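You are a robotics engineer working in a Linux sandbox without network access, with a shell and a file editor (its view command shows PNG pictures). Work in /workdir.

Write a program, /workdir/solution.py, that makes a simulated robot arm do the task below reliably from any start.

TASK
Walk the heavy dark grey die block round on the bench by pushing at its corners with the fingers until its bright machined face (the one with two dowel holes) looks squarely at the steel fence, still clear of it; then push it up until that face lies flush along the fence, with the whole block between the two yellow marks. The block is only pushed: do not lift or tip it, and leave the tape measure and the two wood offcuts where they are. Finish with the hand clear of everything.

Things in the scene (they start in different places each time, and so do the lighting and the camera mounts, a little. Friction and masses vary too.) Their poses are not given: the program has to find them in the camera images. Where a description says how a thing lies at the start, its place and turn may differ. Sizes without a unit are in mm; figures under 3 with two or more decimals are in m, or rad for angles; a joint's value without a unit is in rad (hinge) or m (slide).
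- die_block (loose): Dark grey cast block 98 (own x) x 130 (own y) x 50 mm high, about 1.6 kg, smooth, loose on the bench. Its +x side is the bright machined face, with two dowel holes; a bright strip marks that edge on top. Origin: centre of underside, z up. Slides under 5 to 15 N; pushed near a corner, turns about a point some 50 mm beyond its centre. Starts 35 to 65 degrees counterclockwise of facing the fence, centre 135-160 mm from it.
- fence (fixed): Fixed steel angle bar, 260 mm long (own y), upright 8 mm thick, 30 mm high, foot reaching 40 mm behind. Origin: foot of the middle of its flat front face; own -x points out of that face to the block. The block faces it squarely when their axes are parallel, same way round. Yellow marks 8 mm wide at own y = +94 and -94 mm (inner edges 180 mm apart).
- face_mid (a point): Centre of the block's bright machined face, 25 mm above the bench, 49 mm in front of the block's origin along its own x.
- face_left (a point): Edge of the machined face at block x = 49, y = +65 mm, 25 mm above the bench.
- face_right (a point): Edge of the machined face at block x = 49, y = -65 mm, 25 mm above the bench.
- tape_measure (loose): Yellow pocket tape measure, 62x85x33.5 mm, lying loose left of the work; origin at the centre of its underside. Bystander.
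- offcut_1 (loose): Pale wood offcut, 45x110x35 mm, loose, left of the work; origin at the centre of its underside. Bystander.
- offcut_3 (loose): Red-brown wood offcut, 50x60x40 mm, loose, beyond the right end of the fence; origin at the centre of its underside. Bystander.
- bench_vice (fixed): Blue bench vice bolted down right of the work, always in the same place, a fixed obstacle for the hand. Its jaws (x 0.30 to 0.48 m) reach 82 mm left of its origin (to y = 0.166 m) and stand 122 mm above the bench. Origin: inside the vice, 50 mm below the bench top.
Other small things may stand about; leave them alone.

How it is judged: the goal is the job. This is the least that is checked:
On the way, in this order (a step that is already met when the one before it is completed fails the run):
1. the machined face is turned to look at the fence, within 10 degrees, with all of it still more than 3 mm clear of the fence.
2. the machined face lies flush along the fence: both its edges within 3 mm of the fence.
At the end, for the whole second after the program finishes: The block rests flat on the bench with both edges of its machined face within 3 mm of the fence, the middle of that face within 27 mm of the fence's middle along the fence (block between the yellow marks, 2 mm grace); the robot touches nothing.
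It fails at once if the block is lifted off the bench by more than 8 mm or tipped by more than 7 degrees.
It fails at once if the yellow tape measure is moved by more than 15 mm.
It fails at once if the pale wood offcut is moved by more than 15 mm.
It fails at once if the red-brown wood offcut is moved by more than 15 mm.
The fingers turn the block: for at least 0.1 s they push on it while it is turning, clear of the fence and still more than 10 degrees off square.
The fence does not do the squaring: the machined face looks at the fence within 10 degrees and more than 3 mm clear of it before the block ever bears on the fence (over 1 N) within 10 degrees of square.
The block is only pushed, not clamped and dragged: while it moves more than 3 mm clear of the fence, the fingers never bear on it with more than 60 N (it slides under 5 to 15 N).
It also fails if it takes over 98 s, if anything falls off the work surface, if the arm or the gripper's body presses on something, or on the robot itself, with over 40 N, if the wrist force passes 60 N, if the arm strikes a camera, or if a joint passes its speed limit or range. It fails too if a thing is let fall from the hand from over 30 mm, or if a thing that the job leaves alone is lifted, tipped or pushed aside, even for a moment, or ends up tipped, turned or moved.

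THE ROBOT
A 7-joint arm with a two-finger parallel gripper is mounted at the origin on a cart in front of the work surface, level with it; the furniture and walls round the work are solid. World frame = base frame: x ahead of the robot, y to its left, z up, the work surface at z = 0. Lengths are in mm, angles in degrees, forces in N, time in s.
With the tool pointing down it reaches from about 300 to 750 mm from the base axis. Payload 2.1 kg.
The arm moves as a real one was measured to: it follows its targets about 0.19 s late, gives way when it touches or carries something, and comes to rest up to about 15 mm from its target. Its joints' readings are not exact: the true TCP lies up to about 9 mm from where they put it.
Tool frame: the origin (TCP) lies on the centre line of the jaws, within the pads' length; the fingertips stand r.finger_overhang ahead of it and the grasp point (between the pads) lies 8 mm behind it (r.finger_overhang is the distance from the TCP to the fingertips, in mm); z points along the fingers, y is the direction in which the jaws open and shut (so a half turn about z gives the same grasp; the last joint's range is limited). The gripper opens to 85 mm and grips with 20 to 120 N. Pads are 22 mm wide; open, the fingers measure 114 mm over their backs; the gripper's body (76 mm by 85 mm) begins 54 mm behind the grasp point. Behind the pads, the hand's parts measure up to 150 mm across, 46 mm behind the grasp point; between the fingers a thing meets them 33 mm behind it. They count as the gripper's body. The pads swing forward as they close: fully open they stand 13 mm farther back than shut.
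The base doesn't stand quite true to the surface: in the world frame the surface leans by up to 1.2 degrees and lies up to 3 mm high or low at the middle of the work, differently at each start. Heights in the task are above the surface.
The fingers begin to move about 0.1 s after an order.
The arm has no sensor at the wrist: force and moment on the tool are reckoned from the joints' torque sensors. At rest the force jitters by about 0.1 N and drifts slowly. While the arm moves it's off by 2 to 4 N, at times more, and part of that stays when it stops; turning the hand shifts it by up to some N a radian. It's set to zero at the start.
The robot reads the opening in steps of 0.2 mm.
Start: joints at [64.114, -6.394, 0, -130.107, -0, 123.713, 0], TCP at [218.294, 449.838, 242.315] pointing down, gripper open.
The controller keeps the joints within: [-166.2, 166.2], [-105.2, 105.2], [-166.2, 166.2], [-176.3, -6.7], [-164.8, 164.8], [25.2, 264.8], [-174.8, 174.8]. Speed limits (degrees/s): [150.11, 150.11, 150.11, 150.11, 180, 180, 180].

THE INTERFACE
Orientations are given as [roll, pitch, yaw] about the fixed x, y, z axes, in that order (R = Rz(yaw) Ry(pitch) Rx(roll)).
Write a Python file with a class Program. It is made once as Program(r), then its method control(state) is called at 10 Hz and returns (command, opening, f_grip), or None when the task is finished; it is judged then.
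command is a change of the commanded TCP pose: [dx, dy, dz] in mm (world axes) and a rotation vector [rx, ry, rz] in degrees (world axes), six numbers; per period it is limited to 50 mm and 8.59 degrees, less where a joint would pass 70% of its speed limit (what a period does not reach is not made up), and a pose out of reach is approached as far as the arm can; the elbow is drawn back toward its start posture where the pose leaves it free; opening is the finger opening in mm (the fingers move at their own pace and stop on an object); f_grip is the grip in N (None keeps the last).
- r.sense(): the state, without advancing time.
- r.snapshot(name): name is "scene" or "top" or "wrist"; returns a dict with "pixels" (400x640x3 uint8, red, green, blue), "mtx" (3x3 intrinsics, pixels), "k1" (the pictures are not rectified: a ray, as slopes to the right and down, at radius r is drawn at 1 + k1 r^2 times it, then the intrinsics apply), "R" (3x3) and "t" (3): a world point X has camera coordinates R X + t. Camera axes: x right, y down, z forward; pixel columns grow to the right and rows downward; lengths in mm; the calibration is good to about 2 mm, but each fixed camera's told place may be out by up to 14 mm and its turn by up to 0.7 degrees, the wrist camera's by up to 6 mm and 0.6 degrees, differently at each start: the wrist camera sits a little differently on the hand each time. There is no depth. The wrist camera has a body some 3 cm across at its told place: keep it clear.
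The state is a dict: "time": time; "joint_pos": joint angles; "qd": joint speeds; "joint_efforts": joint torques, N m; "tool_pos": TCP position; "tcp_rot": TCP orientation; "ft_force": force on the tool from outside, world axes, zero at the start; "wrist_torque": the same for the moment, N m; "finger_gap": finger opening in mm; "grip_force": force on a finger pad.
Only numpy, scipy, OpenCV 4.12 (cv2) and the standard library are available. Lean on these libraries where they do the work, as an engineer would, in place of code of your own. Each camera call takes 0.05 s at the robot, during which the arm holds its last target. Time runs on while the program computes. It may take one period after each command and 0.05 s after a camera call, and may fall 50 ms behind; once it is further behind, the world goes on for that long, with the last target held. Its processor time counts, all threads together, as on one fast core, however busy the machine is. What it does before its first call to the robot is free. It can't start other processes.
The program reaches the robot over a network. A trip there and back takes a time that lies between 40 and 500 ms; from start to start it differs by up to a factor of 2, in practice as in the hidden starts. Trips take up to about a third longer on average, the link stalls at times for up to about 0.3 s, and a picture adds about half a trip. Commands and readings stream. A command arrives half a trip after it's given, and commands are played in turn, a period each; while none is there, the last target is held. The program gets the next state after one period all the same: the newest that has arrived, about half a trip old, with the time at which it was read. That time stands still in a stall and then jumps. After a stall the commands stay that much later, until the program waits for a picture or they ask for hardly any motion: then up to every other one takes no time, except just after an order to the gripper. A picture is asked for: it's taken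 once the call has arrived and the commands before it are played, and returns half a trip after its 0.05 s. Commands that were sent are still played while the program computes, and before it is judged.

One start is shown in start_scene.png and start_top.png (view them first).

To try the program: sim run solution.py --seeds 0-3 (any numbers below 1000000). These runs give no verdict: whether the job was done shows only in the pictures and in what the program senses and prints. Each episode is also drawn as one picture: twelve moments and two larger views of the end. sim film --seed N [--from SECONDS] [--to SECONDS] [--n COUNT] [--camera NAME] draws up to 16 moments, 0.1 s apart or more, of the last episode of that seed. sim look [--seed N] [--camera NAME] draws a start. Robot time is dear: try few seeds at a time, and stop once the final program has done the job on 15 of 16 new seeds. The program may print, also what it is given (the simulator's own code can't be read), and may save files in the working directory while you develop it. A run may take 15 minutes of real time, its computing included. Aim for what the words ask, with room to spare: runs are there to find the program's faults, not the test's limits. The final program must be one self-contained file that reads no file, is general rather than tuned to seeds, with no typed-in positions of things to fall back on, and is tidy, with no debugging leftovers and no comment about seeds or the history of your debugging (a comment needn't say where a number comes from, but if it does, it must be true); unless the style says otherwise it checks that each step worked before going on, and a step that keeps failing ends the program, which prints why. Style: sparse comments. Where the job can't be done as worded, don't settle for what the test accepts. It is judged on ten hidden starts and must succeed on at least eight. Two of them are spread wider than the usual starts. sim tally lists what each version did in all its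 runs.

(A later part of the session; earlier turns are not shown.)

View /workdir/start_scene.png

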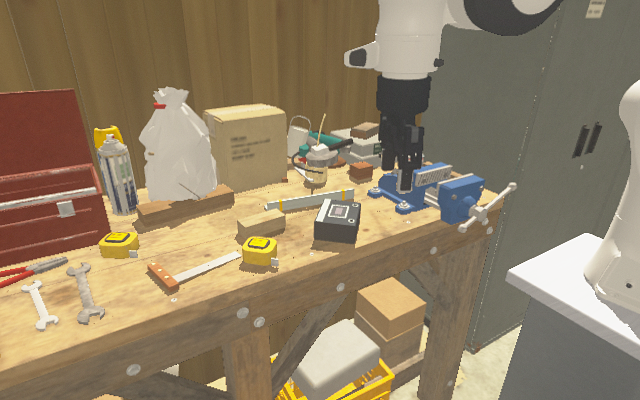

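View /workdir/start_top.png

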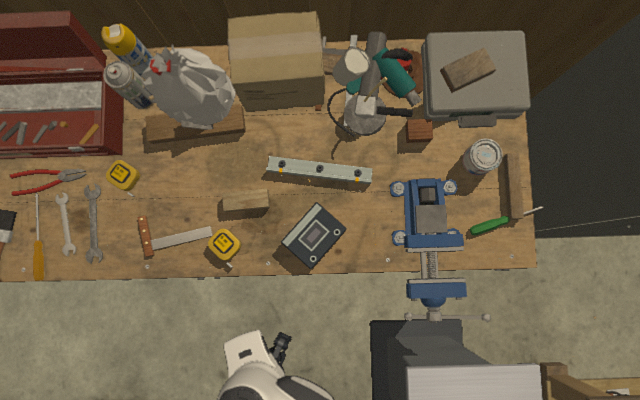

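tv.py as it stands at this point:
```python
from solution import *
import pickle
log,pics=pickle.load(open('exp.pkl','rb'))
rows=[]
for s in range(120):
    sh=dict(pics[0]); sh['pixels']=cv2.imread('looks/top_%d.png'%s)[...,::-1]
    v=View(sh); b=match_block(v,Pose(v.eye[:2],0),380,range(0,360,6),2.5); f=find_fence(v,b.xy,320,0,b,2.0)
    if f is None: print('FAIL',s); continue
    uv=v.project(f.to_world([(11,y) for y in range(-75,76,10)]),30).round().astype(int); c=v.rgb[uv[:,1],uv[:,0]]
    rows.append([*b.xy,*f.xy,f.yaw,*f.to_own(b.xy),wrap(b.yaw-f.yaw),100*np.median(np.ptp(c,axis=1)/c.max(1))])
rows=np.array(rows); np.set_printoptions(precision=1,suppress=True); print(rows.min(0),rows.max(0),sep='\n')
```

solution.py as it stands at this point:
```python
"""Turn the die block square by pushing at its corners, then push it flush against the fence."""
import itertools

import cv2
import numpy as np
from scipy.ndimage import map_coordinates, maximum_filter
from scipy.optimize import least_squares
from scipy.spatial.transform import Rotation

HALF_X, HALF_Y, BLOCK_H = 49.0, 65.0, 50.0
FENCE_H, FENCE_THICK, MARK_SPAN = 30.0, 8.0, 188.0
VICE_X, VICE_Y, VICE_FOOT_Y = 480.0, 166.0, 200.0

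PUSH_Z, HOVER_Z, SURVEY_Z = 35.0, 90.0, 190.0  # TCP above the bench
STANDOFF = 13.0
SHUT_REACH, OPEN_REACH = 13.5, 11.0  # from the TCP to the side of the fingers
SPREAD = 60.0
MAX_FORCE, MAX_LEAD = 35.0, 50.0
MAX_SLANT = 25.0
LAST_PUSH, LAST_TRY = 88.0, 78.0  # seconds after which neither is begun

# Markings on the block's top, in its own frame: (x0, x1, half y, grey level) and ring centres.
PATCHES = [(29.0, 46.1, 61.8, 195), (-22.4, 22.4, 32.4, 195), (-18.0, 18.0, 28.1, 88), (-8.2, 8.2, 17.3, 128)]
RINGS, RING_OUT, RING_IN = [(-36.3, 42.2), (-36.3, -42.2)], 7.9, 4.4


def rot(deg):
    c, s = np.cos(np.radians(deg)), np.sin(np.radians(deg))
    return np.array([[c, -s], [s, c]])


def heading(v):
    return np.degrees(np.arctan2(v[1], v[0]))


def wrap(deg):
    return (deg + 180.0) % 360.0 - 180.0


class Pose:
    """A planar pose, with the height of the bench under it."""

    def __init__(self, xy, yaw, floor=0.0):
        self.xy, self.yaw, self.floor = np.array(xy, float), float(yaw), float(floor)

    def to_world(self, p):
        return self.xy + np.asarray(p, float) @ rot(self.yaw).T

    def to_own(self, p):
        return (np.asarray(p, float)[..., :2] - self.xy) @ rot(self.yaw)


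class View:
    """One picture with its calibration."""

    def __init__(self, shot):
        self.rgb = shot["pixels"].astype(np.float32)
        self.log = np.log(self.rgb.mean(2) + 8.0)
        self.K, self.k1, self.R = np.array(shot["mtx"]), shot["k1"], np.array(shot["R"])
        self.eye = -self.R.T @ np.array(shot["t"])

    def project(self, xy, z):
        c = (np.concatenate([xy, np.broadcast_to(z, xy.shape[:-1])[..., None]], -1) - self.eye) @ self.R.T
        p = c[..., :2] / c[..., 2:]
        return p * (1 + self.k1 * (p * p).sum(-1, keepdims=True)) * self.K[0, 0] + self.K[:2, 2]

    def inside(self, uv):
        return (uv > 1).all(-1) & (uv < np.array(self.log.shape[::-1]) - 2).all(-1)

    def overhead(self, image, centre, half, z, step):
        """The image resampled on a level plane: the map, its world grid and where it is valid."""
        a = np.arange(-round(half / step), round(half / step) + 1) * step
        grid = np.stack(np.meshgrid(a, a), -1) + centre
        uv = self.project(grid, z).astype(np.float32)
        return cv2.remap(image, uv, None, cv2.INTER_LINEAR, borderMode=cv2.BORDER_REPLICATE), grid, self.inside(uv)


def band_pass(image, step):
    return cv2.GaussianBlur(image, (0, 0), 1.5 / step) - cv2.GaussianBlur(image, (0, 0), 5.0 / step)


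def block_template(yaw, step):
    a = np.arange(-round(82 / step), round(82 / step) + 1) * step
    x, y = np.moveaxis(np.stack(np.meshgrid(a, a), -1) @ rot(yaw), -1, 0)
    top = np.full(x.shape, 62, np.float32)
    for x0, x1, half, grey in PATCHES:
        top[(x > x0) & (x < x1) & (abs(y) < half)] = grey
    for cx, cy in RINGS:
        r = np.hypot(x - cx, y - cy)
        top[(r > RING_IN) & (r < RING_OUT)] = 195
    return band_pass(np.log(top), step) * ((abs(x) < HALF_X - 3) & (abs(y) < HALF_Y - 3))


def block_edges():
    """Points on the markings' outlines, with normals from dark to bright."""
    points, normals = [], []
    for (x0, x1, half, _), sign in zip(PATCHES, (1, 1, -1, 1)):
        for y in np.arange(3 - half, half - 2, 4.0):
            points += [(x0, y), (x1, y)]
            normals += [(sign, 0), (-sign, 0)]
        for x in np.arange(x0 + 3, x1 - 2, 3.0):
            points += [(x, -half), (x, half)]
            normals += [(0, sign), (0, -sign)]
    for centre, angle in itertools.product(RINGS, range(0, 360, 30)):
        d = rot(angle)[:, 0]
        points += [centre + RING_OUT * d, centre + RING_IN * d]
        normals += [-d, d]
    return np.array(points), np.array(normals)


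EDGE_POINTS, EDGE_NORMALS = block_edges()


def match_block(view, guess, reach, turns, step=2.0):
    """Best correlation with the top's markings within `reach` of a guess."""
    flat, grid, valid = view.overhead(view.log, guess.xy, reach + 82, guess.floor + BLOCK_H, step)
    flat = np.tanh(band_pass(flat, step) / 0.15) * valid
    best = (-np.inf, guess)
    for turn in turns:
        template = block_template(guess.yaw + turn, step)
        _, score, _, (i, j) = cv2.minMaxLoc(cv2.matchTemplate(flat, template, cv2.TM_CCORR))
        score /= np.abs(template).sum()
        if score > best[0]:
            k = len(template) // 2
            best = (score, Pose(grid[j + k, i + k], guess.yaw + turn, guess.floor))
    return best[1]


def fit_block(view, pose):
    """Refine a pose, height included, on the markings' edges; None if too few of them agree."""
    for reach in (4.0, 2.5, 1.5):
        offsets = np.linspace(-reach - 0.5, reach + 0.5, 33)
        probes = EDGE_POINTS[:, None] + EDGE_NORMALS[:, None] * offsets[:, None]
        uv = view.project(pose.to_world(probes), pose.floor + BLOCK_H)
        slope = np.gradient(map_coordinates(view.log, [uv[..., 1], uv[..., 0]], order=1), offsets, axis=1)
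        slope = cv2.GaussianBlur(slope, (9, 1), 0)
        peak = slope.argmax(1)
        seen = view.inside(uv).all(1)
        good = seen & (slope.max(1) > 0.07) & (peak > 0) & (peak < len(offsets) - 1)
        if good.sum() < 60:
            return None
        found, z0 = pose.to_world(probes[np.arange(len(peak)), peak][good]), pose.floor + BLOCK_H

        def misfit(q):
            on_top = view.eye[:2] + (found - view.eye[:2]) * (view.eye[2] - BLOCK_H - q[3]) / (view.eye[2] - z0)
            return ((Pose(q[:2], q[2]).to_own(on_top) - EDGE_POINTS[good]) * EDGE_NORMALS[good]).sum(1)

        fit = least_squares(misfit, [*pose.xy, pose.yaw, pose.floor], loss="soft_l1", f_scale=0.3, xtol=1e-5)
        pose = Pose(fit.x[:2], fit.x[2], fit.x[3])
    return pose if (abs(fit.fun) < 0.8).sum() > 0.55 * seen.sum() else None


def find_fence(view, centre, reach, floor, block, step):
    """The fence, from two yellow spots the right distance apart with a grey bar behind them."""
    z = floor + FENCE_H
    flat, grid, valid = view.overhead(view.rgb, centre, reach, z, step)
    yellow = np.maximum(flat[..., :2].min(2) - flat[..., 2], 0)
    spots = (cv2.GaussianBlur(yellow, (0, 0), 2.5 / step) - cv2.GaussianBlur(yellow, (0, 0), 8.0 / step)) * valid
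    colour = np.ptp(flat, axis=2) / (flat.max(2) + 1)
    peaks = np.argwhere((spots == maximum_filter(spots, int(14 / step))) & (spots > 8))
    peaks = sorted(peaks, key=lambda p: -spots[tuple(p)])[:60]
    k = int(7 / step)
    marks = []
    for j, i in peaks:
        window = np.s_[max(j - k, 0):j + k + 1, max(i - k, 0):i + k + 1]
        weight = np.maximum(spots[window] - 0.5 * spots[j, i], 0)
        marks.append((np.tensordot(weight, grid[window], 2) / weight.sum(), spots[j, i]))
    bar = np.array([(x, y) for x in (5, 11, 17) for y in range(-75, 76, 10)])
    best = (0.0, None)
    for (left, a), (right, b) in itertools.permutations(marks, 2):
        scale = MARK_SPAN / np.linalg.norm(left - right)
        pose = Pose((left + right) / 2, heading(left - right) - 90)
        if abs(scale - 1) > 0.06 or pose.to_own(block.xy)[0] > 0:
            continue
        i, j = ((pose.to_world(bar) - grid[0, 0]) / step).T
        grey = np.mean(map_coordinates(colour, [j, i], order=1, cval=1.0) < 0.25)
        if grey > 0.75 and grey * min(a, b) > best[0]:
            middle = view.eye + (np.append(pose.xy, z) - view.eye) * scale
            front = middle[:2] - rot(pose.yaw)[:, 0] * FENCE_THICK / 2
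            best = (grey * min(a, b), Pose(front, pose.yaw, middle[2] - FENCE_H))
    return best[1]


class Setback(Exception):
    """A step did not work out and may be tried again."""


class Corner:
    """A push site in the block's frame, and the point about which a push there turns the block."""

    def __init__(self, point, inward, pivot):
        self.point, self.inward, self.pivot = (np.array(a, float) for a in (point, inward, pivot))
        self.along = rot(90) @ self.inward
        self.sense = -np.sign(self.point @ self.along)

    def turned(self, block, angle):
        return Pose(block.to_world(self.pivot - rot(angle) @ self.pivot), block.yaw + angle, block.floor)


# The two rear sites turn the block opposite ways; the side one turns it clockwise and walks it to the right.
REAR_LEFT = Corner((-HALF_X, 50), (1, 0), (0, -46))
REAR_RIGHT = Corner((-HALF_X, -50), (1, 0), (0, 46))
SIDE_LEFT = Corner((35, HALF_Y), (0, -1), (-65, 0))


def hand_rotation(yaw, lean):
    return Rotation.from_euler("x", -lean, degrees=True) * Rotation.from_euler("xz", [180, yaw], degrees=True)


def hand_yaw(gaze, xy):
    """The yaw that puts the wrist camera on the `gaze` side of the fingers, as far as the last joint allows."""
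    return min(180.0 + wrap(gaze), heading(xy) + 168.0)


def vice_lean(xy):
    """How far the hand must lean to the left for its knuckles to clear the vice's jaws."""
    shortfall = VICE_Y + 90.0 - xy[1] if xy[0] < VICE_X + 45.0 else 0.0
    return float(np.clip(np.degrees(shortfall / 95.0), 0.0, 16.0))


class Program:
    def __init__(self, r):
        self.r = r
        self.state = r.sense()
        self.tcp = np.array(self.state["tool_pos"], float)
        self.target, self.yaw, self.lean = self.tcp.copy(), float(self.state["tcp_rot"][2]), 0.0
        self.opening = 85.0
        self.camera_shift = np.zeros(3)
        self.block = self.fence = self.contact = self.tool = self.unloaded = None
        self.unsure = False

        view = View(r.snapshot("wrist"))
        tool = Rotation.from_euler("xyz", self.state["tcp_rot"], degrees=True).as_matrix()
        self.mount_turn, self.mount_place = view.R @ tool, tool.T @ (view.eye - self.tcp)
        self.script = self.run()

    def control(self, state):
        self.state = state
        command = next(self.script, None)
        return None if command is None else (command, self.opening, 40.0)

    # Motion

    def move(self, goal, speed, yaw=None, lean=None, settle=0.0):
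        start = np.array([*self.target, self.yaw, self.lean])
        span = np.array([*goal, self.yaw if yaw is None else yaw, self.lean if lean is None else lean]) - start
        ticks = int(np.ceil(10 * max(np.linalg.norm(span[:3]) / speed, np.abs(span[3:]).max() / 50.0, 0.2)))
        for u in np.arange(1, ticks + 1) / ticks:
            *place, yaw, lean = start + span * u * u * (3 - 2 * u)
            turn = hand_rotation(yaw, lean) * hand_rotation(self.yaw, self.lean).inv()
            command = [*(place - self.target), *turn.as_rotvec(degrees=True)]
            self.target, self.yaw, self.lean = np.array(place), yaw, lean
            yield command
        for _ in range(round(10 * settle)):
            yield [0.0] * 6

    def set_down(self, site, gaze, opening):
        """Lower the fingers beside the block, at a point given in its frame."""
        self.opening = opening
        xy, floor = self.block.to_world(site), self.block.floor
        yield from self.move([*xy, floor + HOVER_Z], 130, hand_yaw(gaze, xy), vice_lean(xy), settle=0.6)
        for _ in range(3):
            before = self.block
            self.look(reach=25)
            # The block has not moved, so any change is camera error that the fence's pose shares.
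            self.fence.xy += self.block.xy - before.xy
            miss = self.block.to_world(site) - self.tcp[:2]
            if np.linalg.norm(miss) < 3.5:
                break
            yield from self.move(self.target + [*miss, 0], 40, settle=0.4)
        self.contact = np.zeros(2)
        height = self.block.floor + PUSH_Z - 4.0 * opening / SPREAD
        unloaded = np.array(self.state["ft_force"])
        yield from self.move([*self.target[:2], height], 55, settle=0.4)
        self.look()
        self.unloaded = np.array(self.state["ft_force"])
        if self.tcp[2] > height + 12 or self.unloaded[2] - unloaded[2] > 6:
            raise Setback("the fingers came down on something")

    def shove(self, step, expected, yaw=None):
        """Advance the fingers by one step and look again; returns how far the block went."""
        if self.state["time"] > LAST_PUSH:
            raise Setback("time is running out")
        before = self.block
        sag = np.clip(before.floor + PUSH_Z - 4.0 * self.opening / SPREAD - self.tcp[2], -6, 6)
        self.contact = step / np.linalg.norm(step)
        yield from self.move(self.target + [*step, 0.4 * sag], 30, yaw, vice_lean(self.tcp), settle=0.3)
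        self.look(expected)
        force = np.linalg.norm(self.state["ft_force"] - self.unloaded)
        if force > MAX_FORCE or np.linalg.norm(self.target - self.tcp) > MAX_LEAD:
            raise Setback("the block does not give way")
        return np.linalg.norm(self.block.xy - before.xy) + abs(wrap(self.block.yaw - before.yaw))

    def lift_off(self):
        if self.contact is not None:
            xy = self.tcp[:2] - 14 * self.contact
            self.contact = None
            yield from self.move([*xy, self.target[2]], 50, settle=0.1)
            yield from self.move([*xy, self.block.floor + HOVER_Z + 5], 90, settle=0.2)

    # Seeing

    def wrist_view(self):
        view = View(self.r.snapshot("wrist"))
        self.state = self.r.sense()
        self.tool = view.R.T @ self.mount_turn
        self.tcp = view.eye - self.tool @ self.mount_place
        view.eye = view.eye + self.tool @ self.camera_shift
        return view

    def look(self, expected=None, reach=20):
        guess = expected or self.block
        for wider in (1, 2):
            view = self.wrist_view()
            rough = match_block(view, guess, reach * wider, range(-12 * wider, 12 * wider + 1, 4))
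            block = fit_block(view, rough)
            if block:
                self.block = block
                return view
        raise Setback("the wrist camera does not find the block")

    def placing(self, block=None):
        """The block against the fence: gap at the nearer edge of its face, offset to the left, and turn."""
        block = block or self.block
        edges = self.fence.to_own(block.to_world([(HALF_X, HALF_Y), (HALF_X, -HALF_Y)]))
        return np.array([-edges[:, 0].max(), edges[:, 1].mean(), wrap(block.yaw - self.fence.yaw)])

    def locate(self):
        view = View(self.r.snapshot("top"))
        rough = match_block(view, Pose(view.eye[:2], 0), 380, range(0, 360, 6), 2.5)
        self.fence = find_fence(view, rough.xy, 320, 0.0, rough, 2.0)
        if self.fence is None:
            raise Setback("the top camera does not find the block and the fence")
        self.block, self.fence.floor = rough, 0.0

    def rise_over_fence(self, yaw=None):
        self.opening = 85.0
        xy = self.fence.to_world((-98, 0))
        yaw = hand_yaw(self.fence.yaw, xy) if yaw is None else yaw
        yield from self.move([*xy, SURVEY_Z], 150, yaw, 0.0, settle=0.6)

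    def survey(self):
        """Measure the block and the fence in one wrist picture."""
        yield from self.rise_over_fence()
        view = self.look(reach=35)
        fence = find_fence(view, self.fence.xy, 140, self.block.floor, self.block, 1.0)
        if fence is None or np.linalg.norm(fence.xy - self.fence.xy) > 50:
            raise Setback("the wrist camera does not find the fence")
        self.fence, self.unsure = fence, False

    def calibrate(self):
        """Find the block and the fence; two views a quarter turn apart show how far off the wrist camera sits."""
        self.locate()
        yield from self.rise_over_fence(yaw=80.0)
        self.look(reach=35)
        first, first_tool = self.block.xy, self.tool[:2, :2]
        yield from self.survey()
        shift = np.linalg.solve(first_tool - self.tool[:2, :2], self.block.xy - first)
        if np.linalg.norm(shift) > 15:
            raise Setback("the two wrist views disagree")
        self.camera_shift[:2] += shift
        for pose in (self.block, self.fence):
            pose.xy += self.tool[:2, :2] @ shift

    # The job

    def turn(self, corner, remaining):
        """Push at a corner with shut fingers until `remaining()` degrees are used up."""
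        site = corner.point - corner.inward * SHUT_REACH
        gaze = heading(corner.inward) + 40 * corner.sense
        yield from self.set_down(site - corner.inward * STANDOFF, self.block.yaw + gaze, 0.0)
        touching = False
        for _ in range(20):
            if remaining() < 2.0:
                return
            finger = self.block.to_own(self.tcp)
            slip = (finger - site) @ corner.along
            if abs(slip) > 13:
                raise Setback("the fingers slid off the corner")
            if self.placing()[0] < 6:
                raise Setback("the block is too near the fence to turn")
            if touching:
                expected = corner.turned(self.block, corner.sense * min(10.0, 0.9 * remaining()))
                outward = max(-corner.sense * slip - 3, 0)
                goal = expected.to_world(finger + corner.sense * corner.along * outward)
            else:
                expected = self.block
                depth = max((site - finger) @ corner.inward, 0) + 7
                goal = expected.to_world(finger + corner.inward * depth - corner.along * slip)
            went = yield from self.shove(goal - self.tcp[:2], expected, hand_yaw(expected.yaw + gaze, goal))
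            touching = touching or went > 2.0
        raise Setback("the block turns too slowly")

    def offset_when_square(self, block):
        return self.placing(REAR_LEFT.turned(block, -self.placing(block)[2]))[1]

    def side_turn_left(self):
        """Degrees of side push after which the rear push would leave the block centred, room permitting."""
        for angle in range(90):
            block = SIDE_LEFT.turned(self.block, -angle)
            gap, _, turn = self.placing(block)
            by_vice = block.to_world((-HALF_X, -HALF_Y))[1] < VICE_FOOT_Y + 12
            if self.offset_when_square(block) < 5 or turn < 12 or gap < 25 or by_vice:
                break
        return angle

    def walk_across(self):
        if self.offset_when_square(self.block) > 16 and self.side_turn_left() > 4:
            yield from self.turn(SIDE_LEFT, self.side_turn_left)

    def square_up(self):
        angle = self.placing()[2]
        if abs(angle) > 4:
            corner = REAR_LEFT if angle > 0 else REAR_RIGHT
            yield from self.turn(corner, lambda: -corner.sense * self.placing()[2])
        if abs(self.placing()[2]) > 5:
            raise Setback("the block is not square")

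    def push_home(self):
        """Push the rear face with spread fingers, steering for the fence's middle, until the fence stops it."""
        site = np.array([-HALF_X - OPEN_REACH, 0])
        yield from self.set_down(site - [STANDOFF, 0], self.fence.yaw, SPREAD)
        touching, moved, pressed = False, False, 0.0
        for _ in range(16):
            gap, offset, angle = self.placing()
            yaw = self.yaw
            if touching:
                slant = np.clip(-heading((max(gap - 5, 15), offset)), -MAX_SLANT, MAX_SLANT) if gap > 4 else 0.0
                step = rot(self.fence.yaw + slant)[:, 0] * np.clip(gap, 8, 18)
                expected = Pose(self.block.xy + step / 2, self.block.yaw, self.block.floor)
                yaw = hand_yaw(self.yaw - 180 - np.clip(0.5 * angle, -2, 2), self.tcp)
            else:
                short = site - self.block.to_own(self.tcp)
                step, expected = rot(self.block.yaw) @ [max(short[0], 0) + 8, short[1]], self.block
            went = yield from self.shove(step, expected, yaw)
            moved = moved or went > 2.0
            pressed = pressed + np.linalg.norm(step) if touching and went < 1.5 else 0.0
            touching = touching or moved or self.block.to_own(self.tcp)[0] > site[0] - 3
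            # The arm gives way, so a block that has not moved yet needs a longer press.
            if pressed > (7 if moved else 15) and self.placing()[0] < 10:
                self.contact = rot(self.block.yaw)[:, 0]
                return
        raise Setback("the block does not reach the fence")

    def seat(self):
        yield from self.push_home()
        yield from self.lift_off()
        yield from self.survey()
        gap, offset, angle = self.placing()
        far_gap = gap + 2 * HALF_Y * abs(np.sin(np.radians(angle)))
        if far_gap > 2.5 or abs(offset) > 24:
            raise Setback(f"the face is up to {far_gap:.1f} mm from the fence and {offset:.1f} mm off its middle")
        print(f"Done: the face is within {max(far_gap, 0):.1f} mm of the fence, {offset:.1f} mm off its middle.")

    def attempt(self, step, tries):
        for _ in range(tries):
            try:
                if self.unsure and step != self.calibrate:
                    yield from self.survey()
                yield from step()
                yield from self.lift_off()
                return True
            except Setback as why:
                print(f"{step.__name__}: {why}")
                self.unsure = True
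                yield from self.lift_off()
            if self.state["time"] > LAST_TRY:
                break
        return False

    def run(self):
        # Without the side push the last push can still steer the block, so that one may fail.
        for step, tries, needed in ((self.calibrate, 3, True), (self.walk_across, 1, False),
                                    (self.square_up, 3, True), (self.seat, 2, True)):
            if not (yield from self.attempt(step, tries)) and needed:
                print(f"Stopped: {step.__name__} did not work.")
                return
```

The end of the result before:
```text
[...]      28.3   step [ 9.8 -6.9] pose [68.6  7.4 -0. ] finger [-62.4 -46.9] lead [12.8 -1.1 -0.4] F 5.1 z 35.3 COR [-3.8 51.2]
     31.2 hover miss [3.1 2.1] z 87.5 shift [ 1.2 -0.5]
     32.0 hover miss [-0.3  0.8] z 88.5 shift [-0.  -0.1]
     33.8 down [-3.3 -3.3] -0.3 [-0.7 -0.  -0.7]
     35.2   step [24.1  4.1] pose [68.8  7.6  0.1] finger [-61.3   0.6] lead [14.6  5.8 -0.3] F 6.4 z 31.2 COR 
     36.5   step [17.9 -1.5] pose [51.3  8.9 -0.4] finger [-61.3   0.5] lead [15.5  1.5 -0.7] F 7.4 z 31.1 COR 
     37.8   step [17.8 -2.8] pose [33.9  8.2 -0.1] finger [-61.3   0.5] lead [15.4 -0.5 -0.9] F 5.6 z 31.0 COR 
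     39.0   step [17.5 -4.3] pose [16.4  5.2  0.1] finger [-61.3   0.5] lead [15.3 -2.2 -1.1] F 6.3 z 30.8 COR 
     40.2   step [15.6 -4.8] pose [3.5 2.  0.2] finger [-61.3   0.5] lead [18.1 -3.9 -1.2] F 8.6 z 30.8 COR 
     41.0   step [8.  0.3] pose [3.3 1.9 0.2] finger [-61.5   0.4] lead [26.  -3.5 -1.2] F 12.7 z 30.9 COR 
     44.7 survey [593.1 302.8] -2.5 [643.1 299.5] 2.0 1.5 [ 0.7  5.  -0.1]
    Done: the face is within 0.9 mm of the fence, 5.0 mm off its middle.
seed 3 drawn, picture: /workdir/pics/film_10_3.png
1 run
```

```bash
cd /workdir; sed -i 's/cval=1.0) < 0.25)/cval=1.0) < 0.32)/' solution.py dev.py; python3 tv.py; python3 -m pyflakes solution.py 2>/dev/null; sim run solution.py --seeds 1000-1007
```

```text
[ 461.2  261.3  609.5  283.   -11.5 -161.4  -20.    32.4    0.9]
[ 551.2  458.8  692.6  442.7   11.4 -133.1   19.    65.6   19. ]
seed 1000: ran (37.5 s, 0.12 s of it while the program computed)
  peaks (forces smoothed over 0.04 s; joint_speed as a share of its limit): {'wrist_N': 9.88, 'joint_speed': 0.39}
  printed:
    Done: the face is within 1.1 mm of the fence, 3.0 mm off its middle.
seed 1001: ran (37.86 s, 0.17 s of it while the program computed)
  peaks (forces smoothed over 0.04 s; joint_speed as a share of its limit): {'wrist_N': 13.3, 'joint_speed': 0.4}
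  printed:
    Done: the face is within 0.2 mm of the fence, 2.8 mm off its middle.
seed 1002: ran (48.28 s, 0.12 s of it while the program computed)
  peaks (forces smoothed over 0.04 s; joint_speed as a share of its limit): {'wrist_N': 11.53, 'joint_speed': 0.45}
  printed:
    Done: the face is within 0.3 mm of the fence, 3.5 mm off its middle.
seed 1003: ran (47.48 s, 0.17 s of it while the program computed)
  peaks (forces smoothed over 0.04 s; joint_speed as a share of its limit): {'wrist_N': 12.8, 'joint_speed': 0.43}
  printed:
    Done: the face is within 0.5 mm of the fence, 3.5 mm off its middle.
seed 1004: ran (45.09 s, 0.08 s of it while the program computed)
  peaks (forces smoothed over 0.04 s; joint_speed as a share of its limit): {'wrist_N': 10.31, 'joint_speed': 0.46}
  printed:
    Done: the face is within 0.5 mm of the fence, 4.7 mm off its middle.
seed 1005: ran (46.93 s, 0.26 s of it while the program computed)
  peaks (forces smoothed over 0.04 s; joint_speed as a share of its limit): {'wrist_N': 11.46, 'joint_speed': 0.43}
  printed:
    Done: the face is within 0.5 mm of the fence, 1.7 mm off its middle.
seed 1006: ran (36.73 s, 0.13 s of it while the program computed)
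  peaks (forces smoothed over 0.04 s; joint_speed as a share of its limit): {'wrist_N': 10.98, 'joint_speed': 0.38}
  printed:
    Done: the face is within 0.8 mm of the fence, 2.2 mm off its middle.
seed 1007: ran (46.59 s, 0.16 s of it while the program computed)
  peaks (forces smoothed over 0.04 s; joint_speed as a share of its limit): {'wrist_N': 12.43, 'joint_speed': 0.42}
  printed:
    Done: the face is within 0.8 mm of the fence, 2.7 mm off its middle.
seed 1000 drawn, picture: /workdir/pics/film_18_1000.png
seed 1001 drawn, picture: /workdir/pics/film_18_1001.png
seed 1002 drawn, picture: /workdir/pics/film_18_1002.png
seed 1003 drawn, picture: /workdir/pics/film_18_1003.png
seed 1004 drawn, picture: /workdir/pics/film_18_1004.png
seed 1005 drawn, picture: /workdir/pics/film_18_1005.png
seed 1006 drawn, picture: /workdir/pics/film_18_1006.png
seed 1007 drawn, picture: /workdir/pics/film_18_1007.png
8 run
```

```bash
cd /workdir; sim run solution.py --seeds 1008-1015 | grep -v drawn
for s in $(seq 1000 1015); do p=$(sim look --seed $s --camera top | sed 's/picture: //'); mv $p looks/top_$s.png; done
cat > chk.py <<'E'
import cv2,numpy as np,glob
W=[];D=[]
for s in range(1000,1016):
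    f=cv2.imread(glob.glob('pics/film_*_%d.png'%s)[0]); W.append(cv2.resize(f[675:975,60:540],None,fx=1,fy=1))
    end=f[675:,600:]; st=cv2.imread('looks/top_%d.png'%s)
    sift=cv2.SIFT_create(); k1,d1=sift.detectAndCompute(end,None); k2,d2=sift.detectAndCompute(st,None)
    m=[a for a,b in cv2.BFMatcher().knnMatch(d1,d2,k=2) if a.distance<.75*b.distance]
    H,_=cv2.findHomography(np.float32([k1[a.queryIdx].pt for a in m]),np.float32([k2[a.trainIdx].pt for a in m]),cv2.RANSAC,1.5)
    e=cv2.warpPerspective(end,H,(640,400)); g=lambda i:cv2.cvtColor(i,cv2.COLOR_BGR2GRAY).astype('f4')
    a,b=g(st),g(e); b*=np.median(a[150:270,150:260])/np.median(b[150:270,150:260])
    D.append(cv2.resize(np.dstack([a,a,b]).clip(0,255).astype('u1')[110:280,180:450],None,fx=1.75,fy=1.75,interpolation=cv2.INTER_CUBIC))
for n,L in (('m.png',W),('z.png',D)): cv2.imwrite(n,np.vstack([np.hstack(L[i:i+4]) for i in range(0,16,4)]))
E
python3 chk.py; sim tally
```

View /workdir/m.png

View /workdir/z.png

```text
seed 1008: ran (37.46 s, 0.14 s of it while the program computed)
  peaks (forces smoothed over 0.04 s; joint_speed as a share of its limit): {'wrist_N': 7.68, 'joint_speed': 0.39}
  printed:
    Done: the face is within 0.8 mm of the fence, 4.6 mm off its middle.
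seed 1009: ran (50.73 s, 0.27 s of it while the program computed)
  peaks (forces smoothed over 0.04 s; joint_speed as a share of its limit): {'wrist_N': 12.49, 'joint_speed': 0.45}
  printed:
    Done: the face is within 0.5 mm of the fence, 5.4 mm off its middle.
seed 1010: ran (46.8 s, 0.06 s of it while the program computed)
  peaks (forces smoothed over 0.04 s; joint_speed as a share of its limit): {'wrist_N': 12.93, 'joint_speed': 0.45}
  printed:
    Done: the face is within 0.8 mm of the fence, 1.3 mm off its middle.
seed 1011: ran (47.25 s, 0.13 s of it while the program computed)
  peaks (forces smoothed over 0.04 s; joint_speed as a share of its limit): {'wrist_N': 9.53, 'joint_speed': 0.44}
  printed:
    Done: the face is within 0.6 mm of the fence, 2.6 mm off its middle.
seed 1012: ran (39.72 s, 0.22 s of it while the program computed)
  peaks (forces smoothed over 0.04 s; joint_speed as a share of its limit): {'wrist_N': 10.96, 'joint_speed': 0.4}
  printed:
    Done: the face is within 0.6 mm of the fence, 3.3 mm off its middle.
seed 1013: ran (36.79 s, 0.32 s of it while the program computed)
  peaks (forces smoothed over 0.04 s; joint_speed as a share of its limit): {'wrist_N': 9.92, 'joint_speed': 0.39}
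  printed:
    Done: the face is within 0.3 mm of the fence, 2.4 mm off its middle.
seed 1014: ran (39.06 s, 0.18 s of it while the program computed)
  peaks (forces smoothed over 0.04 s; joint_speed as a share of its limit): {'wrist_N': 11.07, 'joint_speed': 0.39}
  printed:
    Done: the face is within 0.8 mm of the fence, 4.4 mm off its middle.
seed 1015: ran (38.54 s, 0.28 s of it while the program computed)
  peaks (forces smoothed over 0.04 s; joint_speed as a share of its limit): {'wrist_N': 10.16, 'joint_speed': 0.37}
  printed:
    Done: the face is within 0.9 mm of the fence, 3.3 mm off its middle.
8 run
version 1, cap.py: 1 runs, on seeds 0; peak wrist force 0 N, highest fall 0 mm, largest shift of a thing to be left alone 0 mm
version 2, exp.py: 1 runs, on seeds 0; peak wrist force 5 N, highest fall 0 mm, largest shift of a thing to be left alone 0 mm
version 3, dev.py: 2 runs, on seeds 0-1; peak wrist force 12 N, highest fall 0 mm, largest shift of a thing to be left alone 0 mm
version 4, dev.py: 4 runs, on seeds 7,20,23,46; peak wrist force 12 N, highest fall 0 mm, largest shift of a thing to be left alone 0 mm
version 5, stress.py: 1 runs, on seeds 7; peak wrist force 13 N, highest fall 0 mm, largest shift of a thing to be left alone 0 mm
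version 6, stress.py: 1 runs, on seeds 3; peak wrist force 11 N, highest fall 0 mm, largest shift of a thing to be left alone 0 mm
version 7, solution.py as it stands: 16 runs, on seeds 1000-1015; peak wrist force 13 N, highest fall 0 mm, largest shift of a thing to be left alone 0 mm
```

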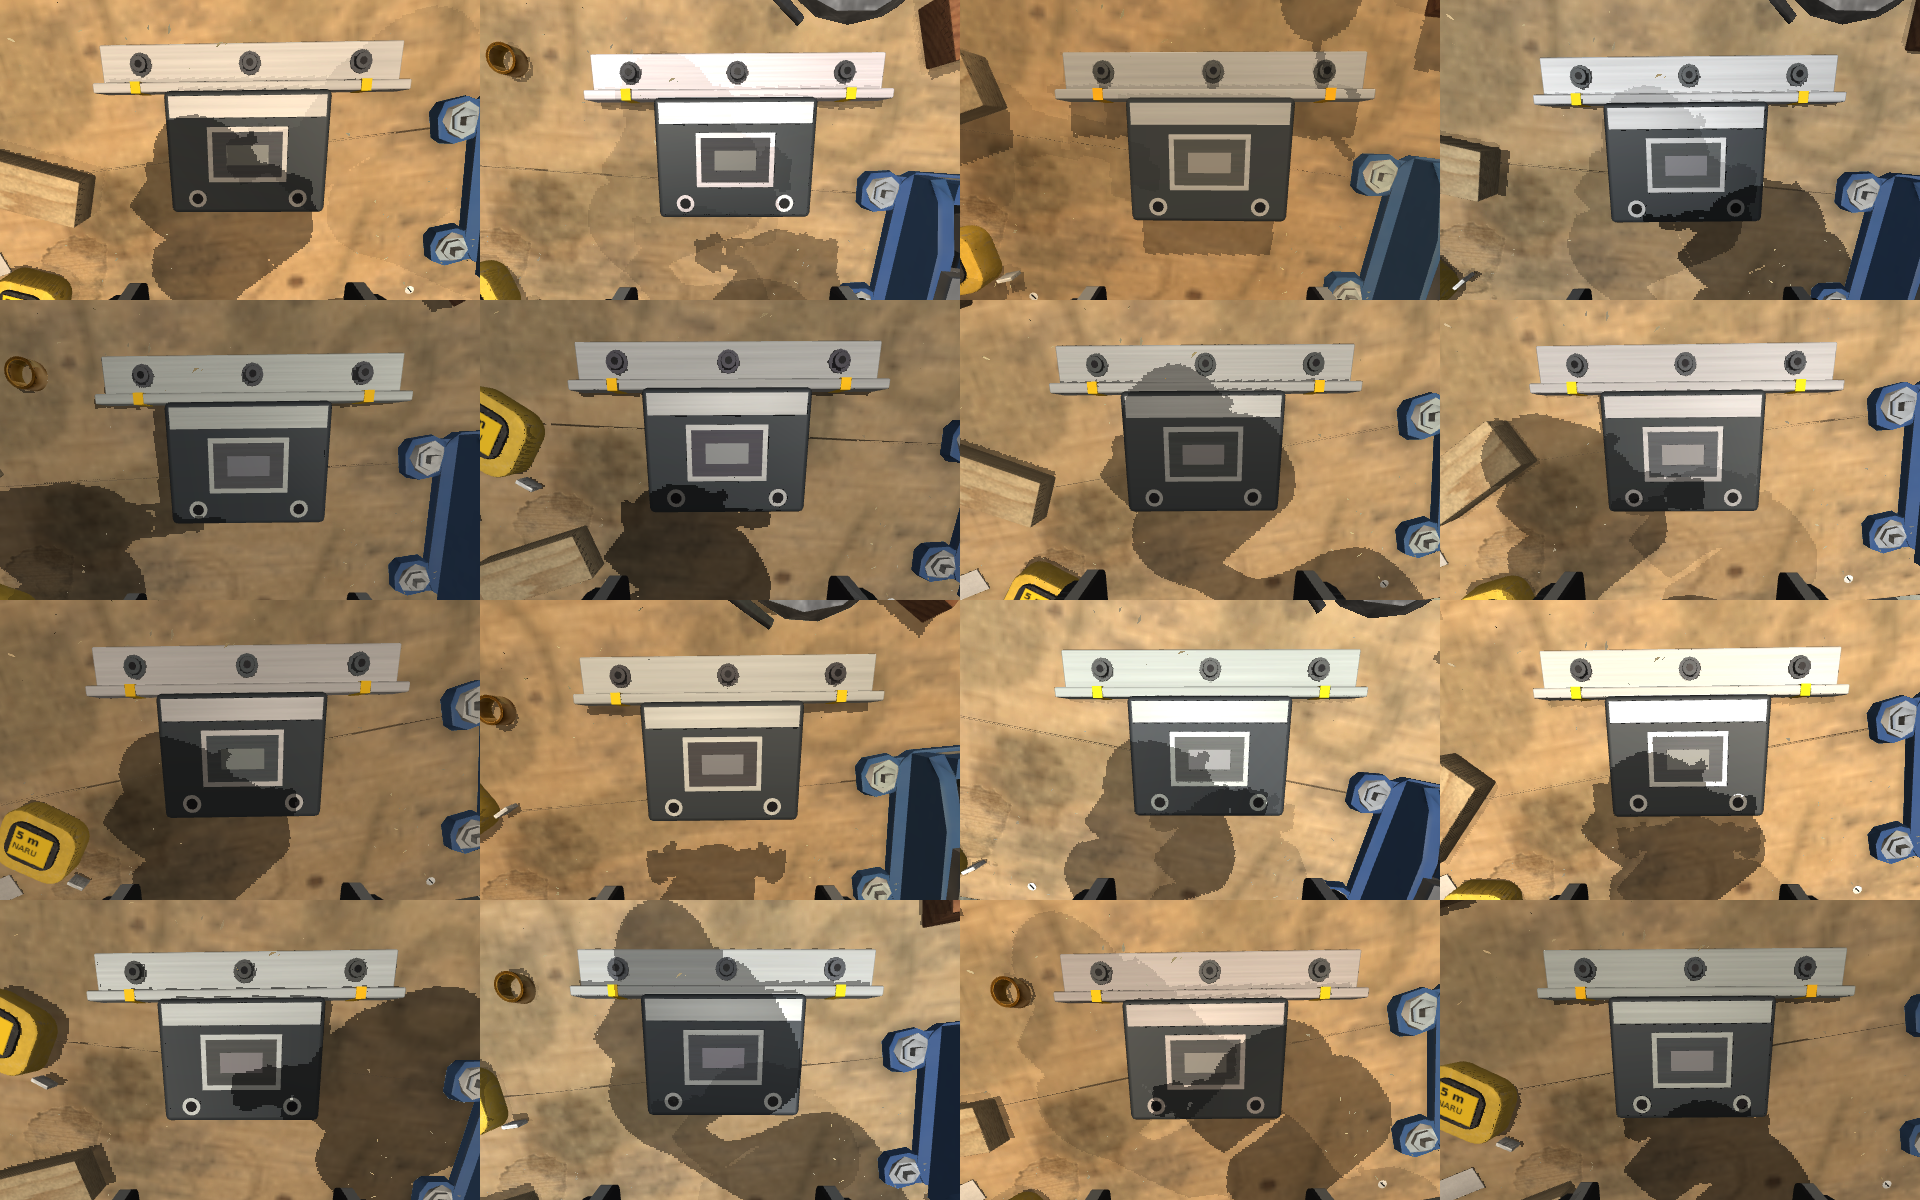

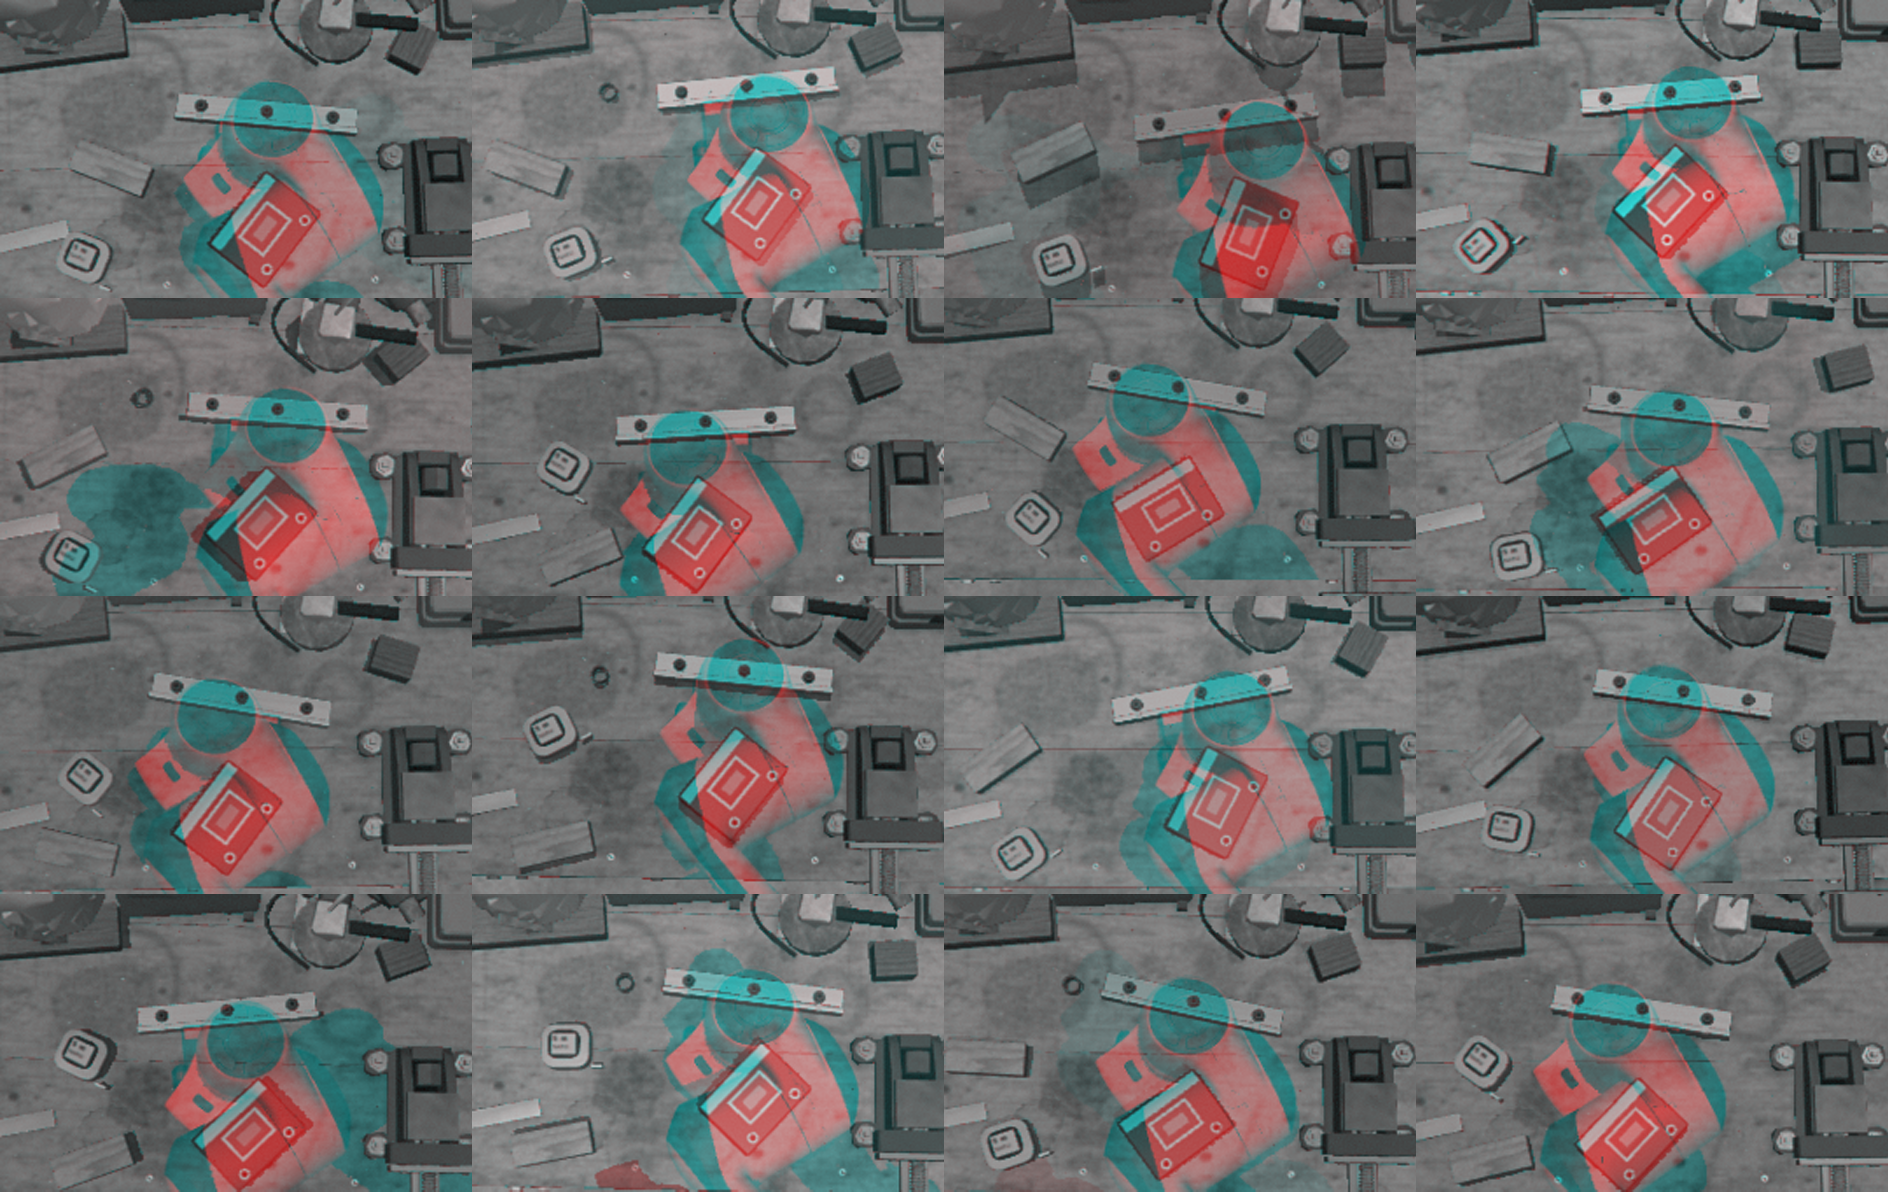

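```bash
cd /workdir; grep -nE "dbg|keep\(|DEBUG|seed|open\(" solution.py; sed -n '1,26p;165,400p' solution.py; rm -rf shots looks data stress.py exp.pkl __pycache__ cap.py exp.py an.py tv.py chk.py vision.py dev.py m.png z.png z2.png; ls
```

```text
"""Turn the die block square by pushing at its corners, then push it flush against the fence."""
import itertools

import cv2
import numpy as np
from scipy.ndimage import map_coordinates, maximum_filter
from scipy.optimize import least_squares
from scipy.spatial.transform import Rotation

HALF_X, HALF_Y, BLOCK_H = 49.0, 65.0, 50.0
FENCE_H, FENCE_THICK, MARK_SPAN = 30.0, 8.0, 188.0
VICE_X, VICE_Y, VICE_FOOT_Y = 480.0, 166.0, 200.0

PUSH_Z, HOVER_Z, SURVEY_Z = 35.0, 90.0, 190.0  # TCP above the bench
STANDOFF = 13.0
SHUT_REACH, OPEN_REACH = 13.5, 11.0  # from the TCP to the side of the fingers
SPREAD = 60.0
MAX_FORCE, MAX_LEAD = 35.0, 50.0
MAX_SLANT = 25.0
LAST_PUSH, LAST_TRY = 88.0, 78.0  # seconds after which neither is begun

# Markings on the block's top, in its own frame: (x0, x1, half y, grey level) and ring centres.
PATCHES = [(29.0, 46.1, 61.8, 195), (-22.4, 22.4, 32.4, 195), (-18.0, 18.0, 28.1, 88), (-8.2, 8.2, 17.3, 128)]
RINGS, RING_OUT, RING_IN = [(-36.3, 42.2), (-36.3, -42.2)], 7.9, 4.4


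        window = np.s_[max(j - k, 0):j + k + 1, max(i - k, 0):i + k + 1]
        weight = np.maximum(spots[window] - 0.5 * spots[j, i], 0)
        marks.append((np.tensordot(weight, grid[window], 2) / weight.sum(), spots[j, i]))
    bar = np.array([(x, y) for x in (5, 11, 17) for y in range(-75, 76, 10)])
    best = (0.0, None)
    for (left, a), (right, b) in itertools.permutations(marks, 2):
        scale = MARK_SPAN / np.linalg.norm(left - right)
        pose = Pose((left + right) / 2, heading(left - right) - 90)
        if abs(scale - 1) > 0.06 or pose.to_own(block.xy)[0] > 0:
            continue
        i, j = ((pose.to_world(bar) - grid[0, 0]) / step).T
        grey = np.mean(map_coordinates(colour, [j, i], order=1, cval=1.0) < 0.32)
        if grey > 0.75 and grey * min(a, b) > best[0]:
            middle = view.eye + (np.append(pose.xy, z) - view.eye) * scale
            front = middle[:2] - rot(pose.yaw)[:, 0] * FENCE_THICK / 2
            best = (grey * min(a, b), Pose(front, pose.yaw, middle[2] - FENCE_H))
    return best[1]


class Setback(Exception):
    """A step did not work out and may be tried again."""


class Corner:
    """A push site in the block's frame, and the point about which a push there turns the block."""

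    def __init__(self, point, inward, pivot):
        self.point, self.inward, self.pivot = (np.array(a, float) for a in (point, inward, pivot))
        self.along = rot(90) @ self.inward
        self.sense = -np.sign(self.point @ self.along)

    def turned(self, block, angle):
        return Pose(block.to_world(self.pivot - rot(angle) @ self.pivot), block.yaw + angle, block.floor)


# The two rear sites turn the block opposite ways; the side one turns it clockwise and walks it to the right.
REAR_LEFT = Corner((-HALF_X, 50), (1, 0), (0, -46))
REAR_RIGHT = Corner((-HALF_X, -50), (1, 0), (0, 46))
SIDE_LEFT = Corner((35, HALF_Y), (0, -1), (-65, 0))


def hand_rotation(yaw, lean):
    return Rotation.from_euler("x", -lean, degrees=True) * Rotation.from_euler("xz", [180, yaw], degrees=True)


def hand_yaw(gaze, xy):
    """The yaw that puts the wrist camera on the `gaze` side of the fingers, as far as the last joint allows."""
    return min(180.0 + wrap(gaze), heading(xy) + 168.0)


def vice_lean(xy):
    """How far the hand must lean to the left for its knuckles to clear the vice's jaws."""
    shortfall = VICE_Y + 90.0 - xy[1] if xy[0] < VICE_X + 45.0 else 0.0
    return float(np.clip(np.degrees(shortfall / 95.0), 0.0, 16.0))


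class Program:
    def __init__(self, r):
        self.r = r
        self.state = r.sense()
        self.tcp = np.array(self.state["tool_pos"], float)
        self.target, self.yaw, self.lean = self.tcp.copy(), float(self.state["tcp_rot"][2]), 0.0
        self.opening = 85.0
        self.camera_shift = np.zeros(3)
        self.block = self.fence = self.contact = self.tool = self.unloaded = None
        self.unsure = False

        view = View(r.snapshot("wrist"))
        tool = Rotation.from_euler("xyz", self.state["tcp_rot"], degrees=True).as_matrix()
        self.mount_turn, self.mount_place = view.R @ tool, tool.T @ (view.eye - self.tcp)
        self.script = self.run()

    def control(self, state):
        self.state = state
        command = next(self.script, None)
        return None if command is None else (command, self.opening, 40.0)

    # Motion

    def move(self, goal, speed, yaw=None, lean=None, settle=0.0):
        start = np.array([*self.target, self.yaw, self.lean])
        span = np.array([*goal, self.yaw if yaw is None else yaw, self.lean if lean is None else lean]) - start
        ticks = int(np.ceil(10 * max(np.linalg.norm(span[:3]) / speed, np.abs(span[3:]).max() / 50.0, 0.2)))
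        for u in np.arange(1, ticks + 1) / ticks:
            *place, yaw, lean = start + span * u * u * (3 - 2 * u)
            turn = hand_rotation(yaw, lean) * hand_rotation(self.yaw, self.lean).inv()
            command = [*(place - self.target), *turn.as_rotvec(degrees=True)]
            self.target, self.yaw, self.lean = np.array(place), yaw, lean
            yield command
        for _ in range(round(10 * settle)):
            yield [0.0] * 6

    def set_down(self, site, gaze, opening):
        """Lower the fingers beside the block, at a point given in its frame."""
        self.opening = opening
        xy, floor = self.block.to_world(site), self.block.floor
        yield from self.move([*xy, floor + HOVER_Z], 130, hand_yaw(gaze, xy), vice_lean(xy), settle=0.6)
        for _ in range(3):
            before = self.block
            self.look(reach=25)
            # The block has not moved, so any change is camera error that the fence's pose shares.
            self.fence.xy += self.block.xy - before.xy
            miss = self.block.to_world(site) - self.tcp[:2]
            if np.linalg.norm(miss) < 3.5:
                break
            yield from self.move(self.target + [*miss, 0], 40, settle=0.4)
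        self.contact = np.zeros(2)
        height = self.block.floor + PUSH_Z - 4.0 * opening / SPREAD
        unloaded = np.array(self.state["ft_force"])
        yield from self.move([*self.target[:2], height], 55, settle=0.4)
        self.look()
        self.unloaded = np.array(self.state["ft_force"])
        if self.tcp[2] > height + 12 or self.unloaded[2] - unloaded[2] > 6:
            raise Setback("the fingers came down on something")

    def shove(self, step, expected, yaw=None):
        """Advance the fingers by one step and look again; returns how far the block went."""
        if self.state["time"] > LAST_PUSH:
            raise Setback("time is running out")
        before = self.block
        sag = np.clip(before.floor + PUSH_Z - 4.0 * self.opening / SPREAD - self.tcp[2], -6, 6)
        self.contact = step / np.linalg.norm(step)
        yield from self.move(self.target + [*step, 0.4 * sag], 30, yaw, vice_lean(self.tcp), settle=0.3)
        self.look(expected)
        force = np.linalg.norm(self.state["ft_force"] - self.unloaded)
        if force > MAX_FORCE or np.linalg.norm(self.target - self.tcp) > MAX_LEAD:
            raise Setback("the block does not give way")
        return np.linalg.norm(self.block.xy - before.xy) + abs(wrap(self.block.yaw - before.yaw))

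    def lift_off(self):
        if self.contact is not None:
            xy = self.tcp[:2] - 14 * self.contact
            self.contact = None
            yield from self.move([*xy, self.target[2]], 50, settle=0.1)
            yield from self.move([*xy, self.block.floor + HOVER_Z + 5], 90, settle=0.2)

    # Seeing

    def wrist_view(self):
        view = View(self.r.snapshot("wrist"))
        self.state = self.r.sense()
        self.tool = view.R.T @ self.mount_turn
        self.tcp = view.eye - self.tool @ self.mount_place
        view.eye = view.eye + self.tool @ self.camera_shift
        return view

    def look(self, expected=None, reach=20):
        guess = expected or self.block
        for wider in (1, 2):
            view = self.wrist_view()
            rough = match_block(view, guess, reach * wider, range(-12 * wider, 12 * wider + 1, 4))
            block = fit_block(view, rough)
            if block:
                self.block = block
                return view
        raise Setback("the wrist camera does not find the block")

    def placing(self, block=None):
        """The block against the fence: gap at the nearer edge of its face, offset to the left, and turn."""
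        block = block or self.block
        edges = self.fence.to_own(block.to_world([(HALF_X, HALF_Y), (HALF_X, -HALF_Y)]))
        return np.array([-edges[:, 0].max(), edges[:, 1].mean(), wrap(block.yaw - self.fence.yaw)])

    def locate(self):
        view = View(self.r.snapshot("top"))
        rough = match_block(view, Pose(view.eye[:2], 0), 380, range(0, 360, 6), 2.5)
        self.fence = find_fence(view, rough.xy, 320, 0.0, rough, 2.0)
        if self.fence is None:
            raise Setback("the top camera does not find the block and the fence")
        self.block, self.fence.floor = rough, 0.0

    def rise_over_fence(self, yaw=None):
        self.opening = 85.0
        xy = self.fence.to_world((-98, 0))
        yaw = hand_yaw(self.fence.yaw, xy) if yaw is None else yaw
        yield from self.move([*xy, SURVEY_Z], 150, yaw, 0.0, settle=0.6)

    def survey(self):
        """Measure the block and the fence in one wrist picture."""
        yield from self.rise_over_fence()
        view = self.look(reach=35)
        fence = find_fence(view, self.fence.xy, 140, self.block.floor, self.block, 1.0)
        if fence is None or np.linalg.norm(fence.xy - self.fence.xy) > 50:
            raise Setback("the wrist camera does not find the fence")
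        self.fence, self.unsure = fence, False

    def calibrate(self):
        """Find the block and the fence; two views a quarter turn apart show how far off the wrist camera sits."""
        self.locate()
        yield from self.rise_over_fence(yaw=80.0)
        self.look(reach=35)
        first, first_tool = self.block.xy, self.tool[:2, :2]
        yield from self.survey()
        shift = np.linalg.solve(first_tool - self.tool[:2, :2], self.block.xy - first)
        if np.linalg.norm(shift) > 15:
            raise Setback("the two wrist views disagree")
        self.camera_shift[:2] += shift
        for pose in (self.block, self.fence):
            pose.xy += self.tool[:2, :2] @ shift

    # The job

    def turn(self, corner, remaining):
        """Push at a corner with shut fingers until `remaining()` degrees are used up."""
        site = corner.point - corner.inward * SHUT_REACH
        gaze = heading(corner.inward) + 40 * corner.sense
        yield from self.set_down(site - corner.inward * STANDOFF, self.block.yaw + gaze, 0.0)
        touching = False
        for _ in range(20):
            if remaining() < 2.0:
                return
            finger = self.block.to_own(self.tcp)
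            slip = (finger - site) @ corner.along
            if abs(slip) > 13:
                raise Setback("the fingers slid off the corner")
            if self.placing()[0] < 6:
                raise Setback("the block is too near the fence to turn")
            if touching:
                expected = corner.turned(self.block, corner.sense * min(10.0, 0.9 * remaining()))
                outward = max(-corner.sense * slip - 3, 0)
                goal = expected.to_world(finger + corner.sense * corner.along * outward)
            else:
                expected = self.block
                depth = max((site - finger) @ corner.inward, 0) + 7
                goal = expected.to_world(finger + corner.inward * depth - corner.along * slip)
            went = yield from self.shove(goal - self.tcp[:2], expected, hand_yaw(expected.yaw + gaze, goal))
            touching = touching or went > 2.0
        raise Setback("the block turns too slowly")

    def offset_when_square(self, block):
        return self.placing(REAR_LEFT.turned(block, -self.placing(block)[2]))[1]

    def side_turn_left(self):
        """Degrees of side push after which the rear push would leave the block centred, room permitting."""
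        for angle in range(90):
            block = SIDE_LEFT.turned(self.block, -angle)
pics
solution.py
start_scene.png
start_top.png
```

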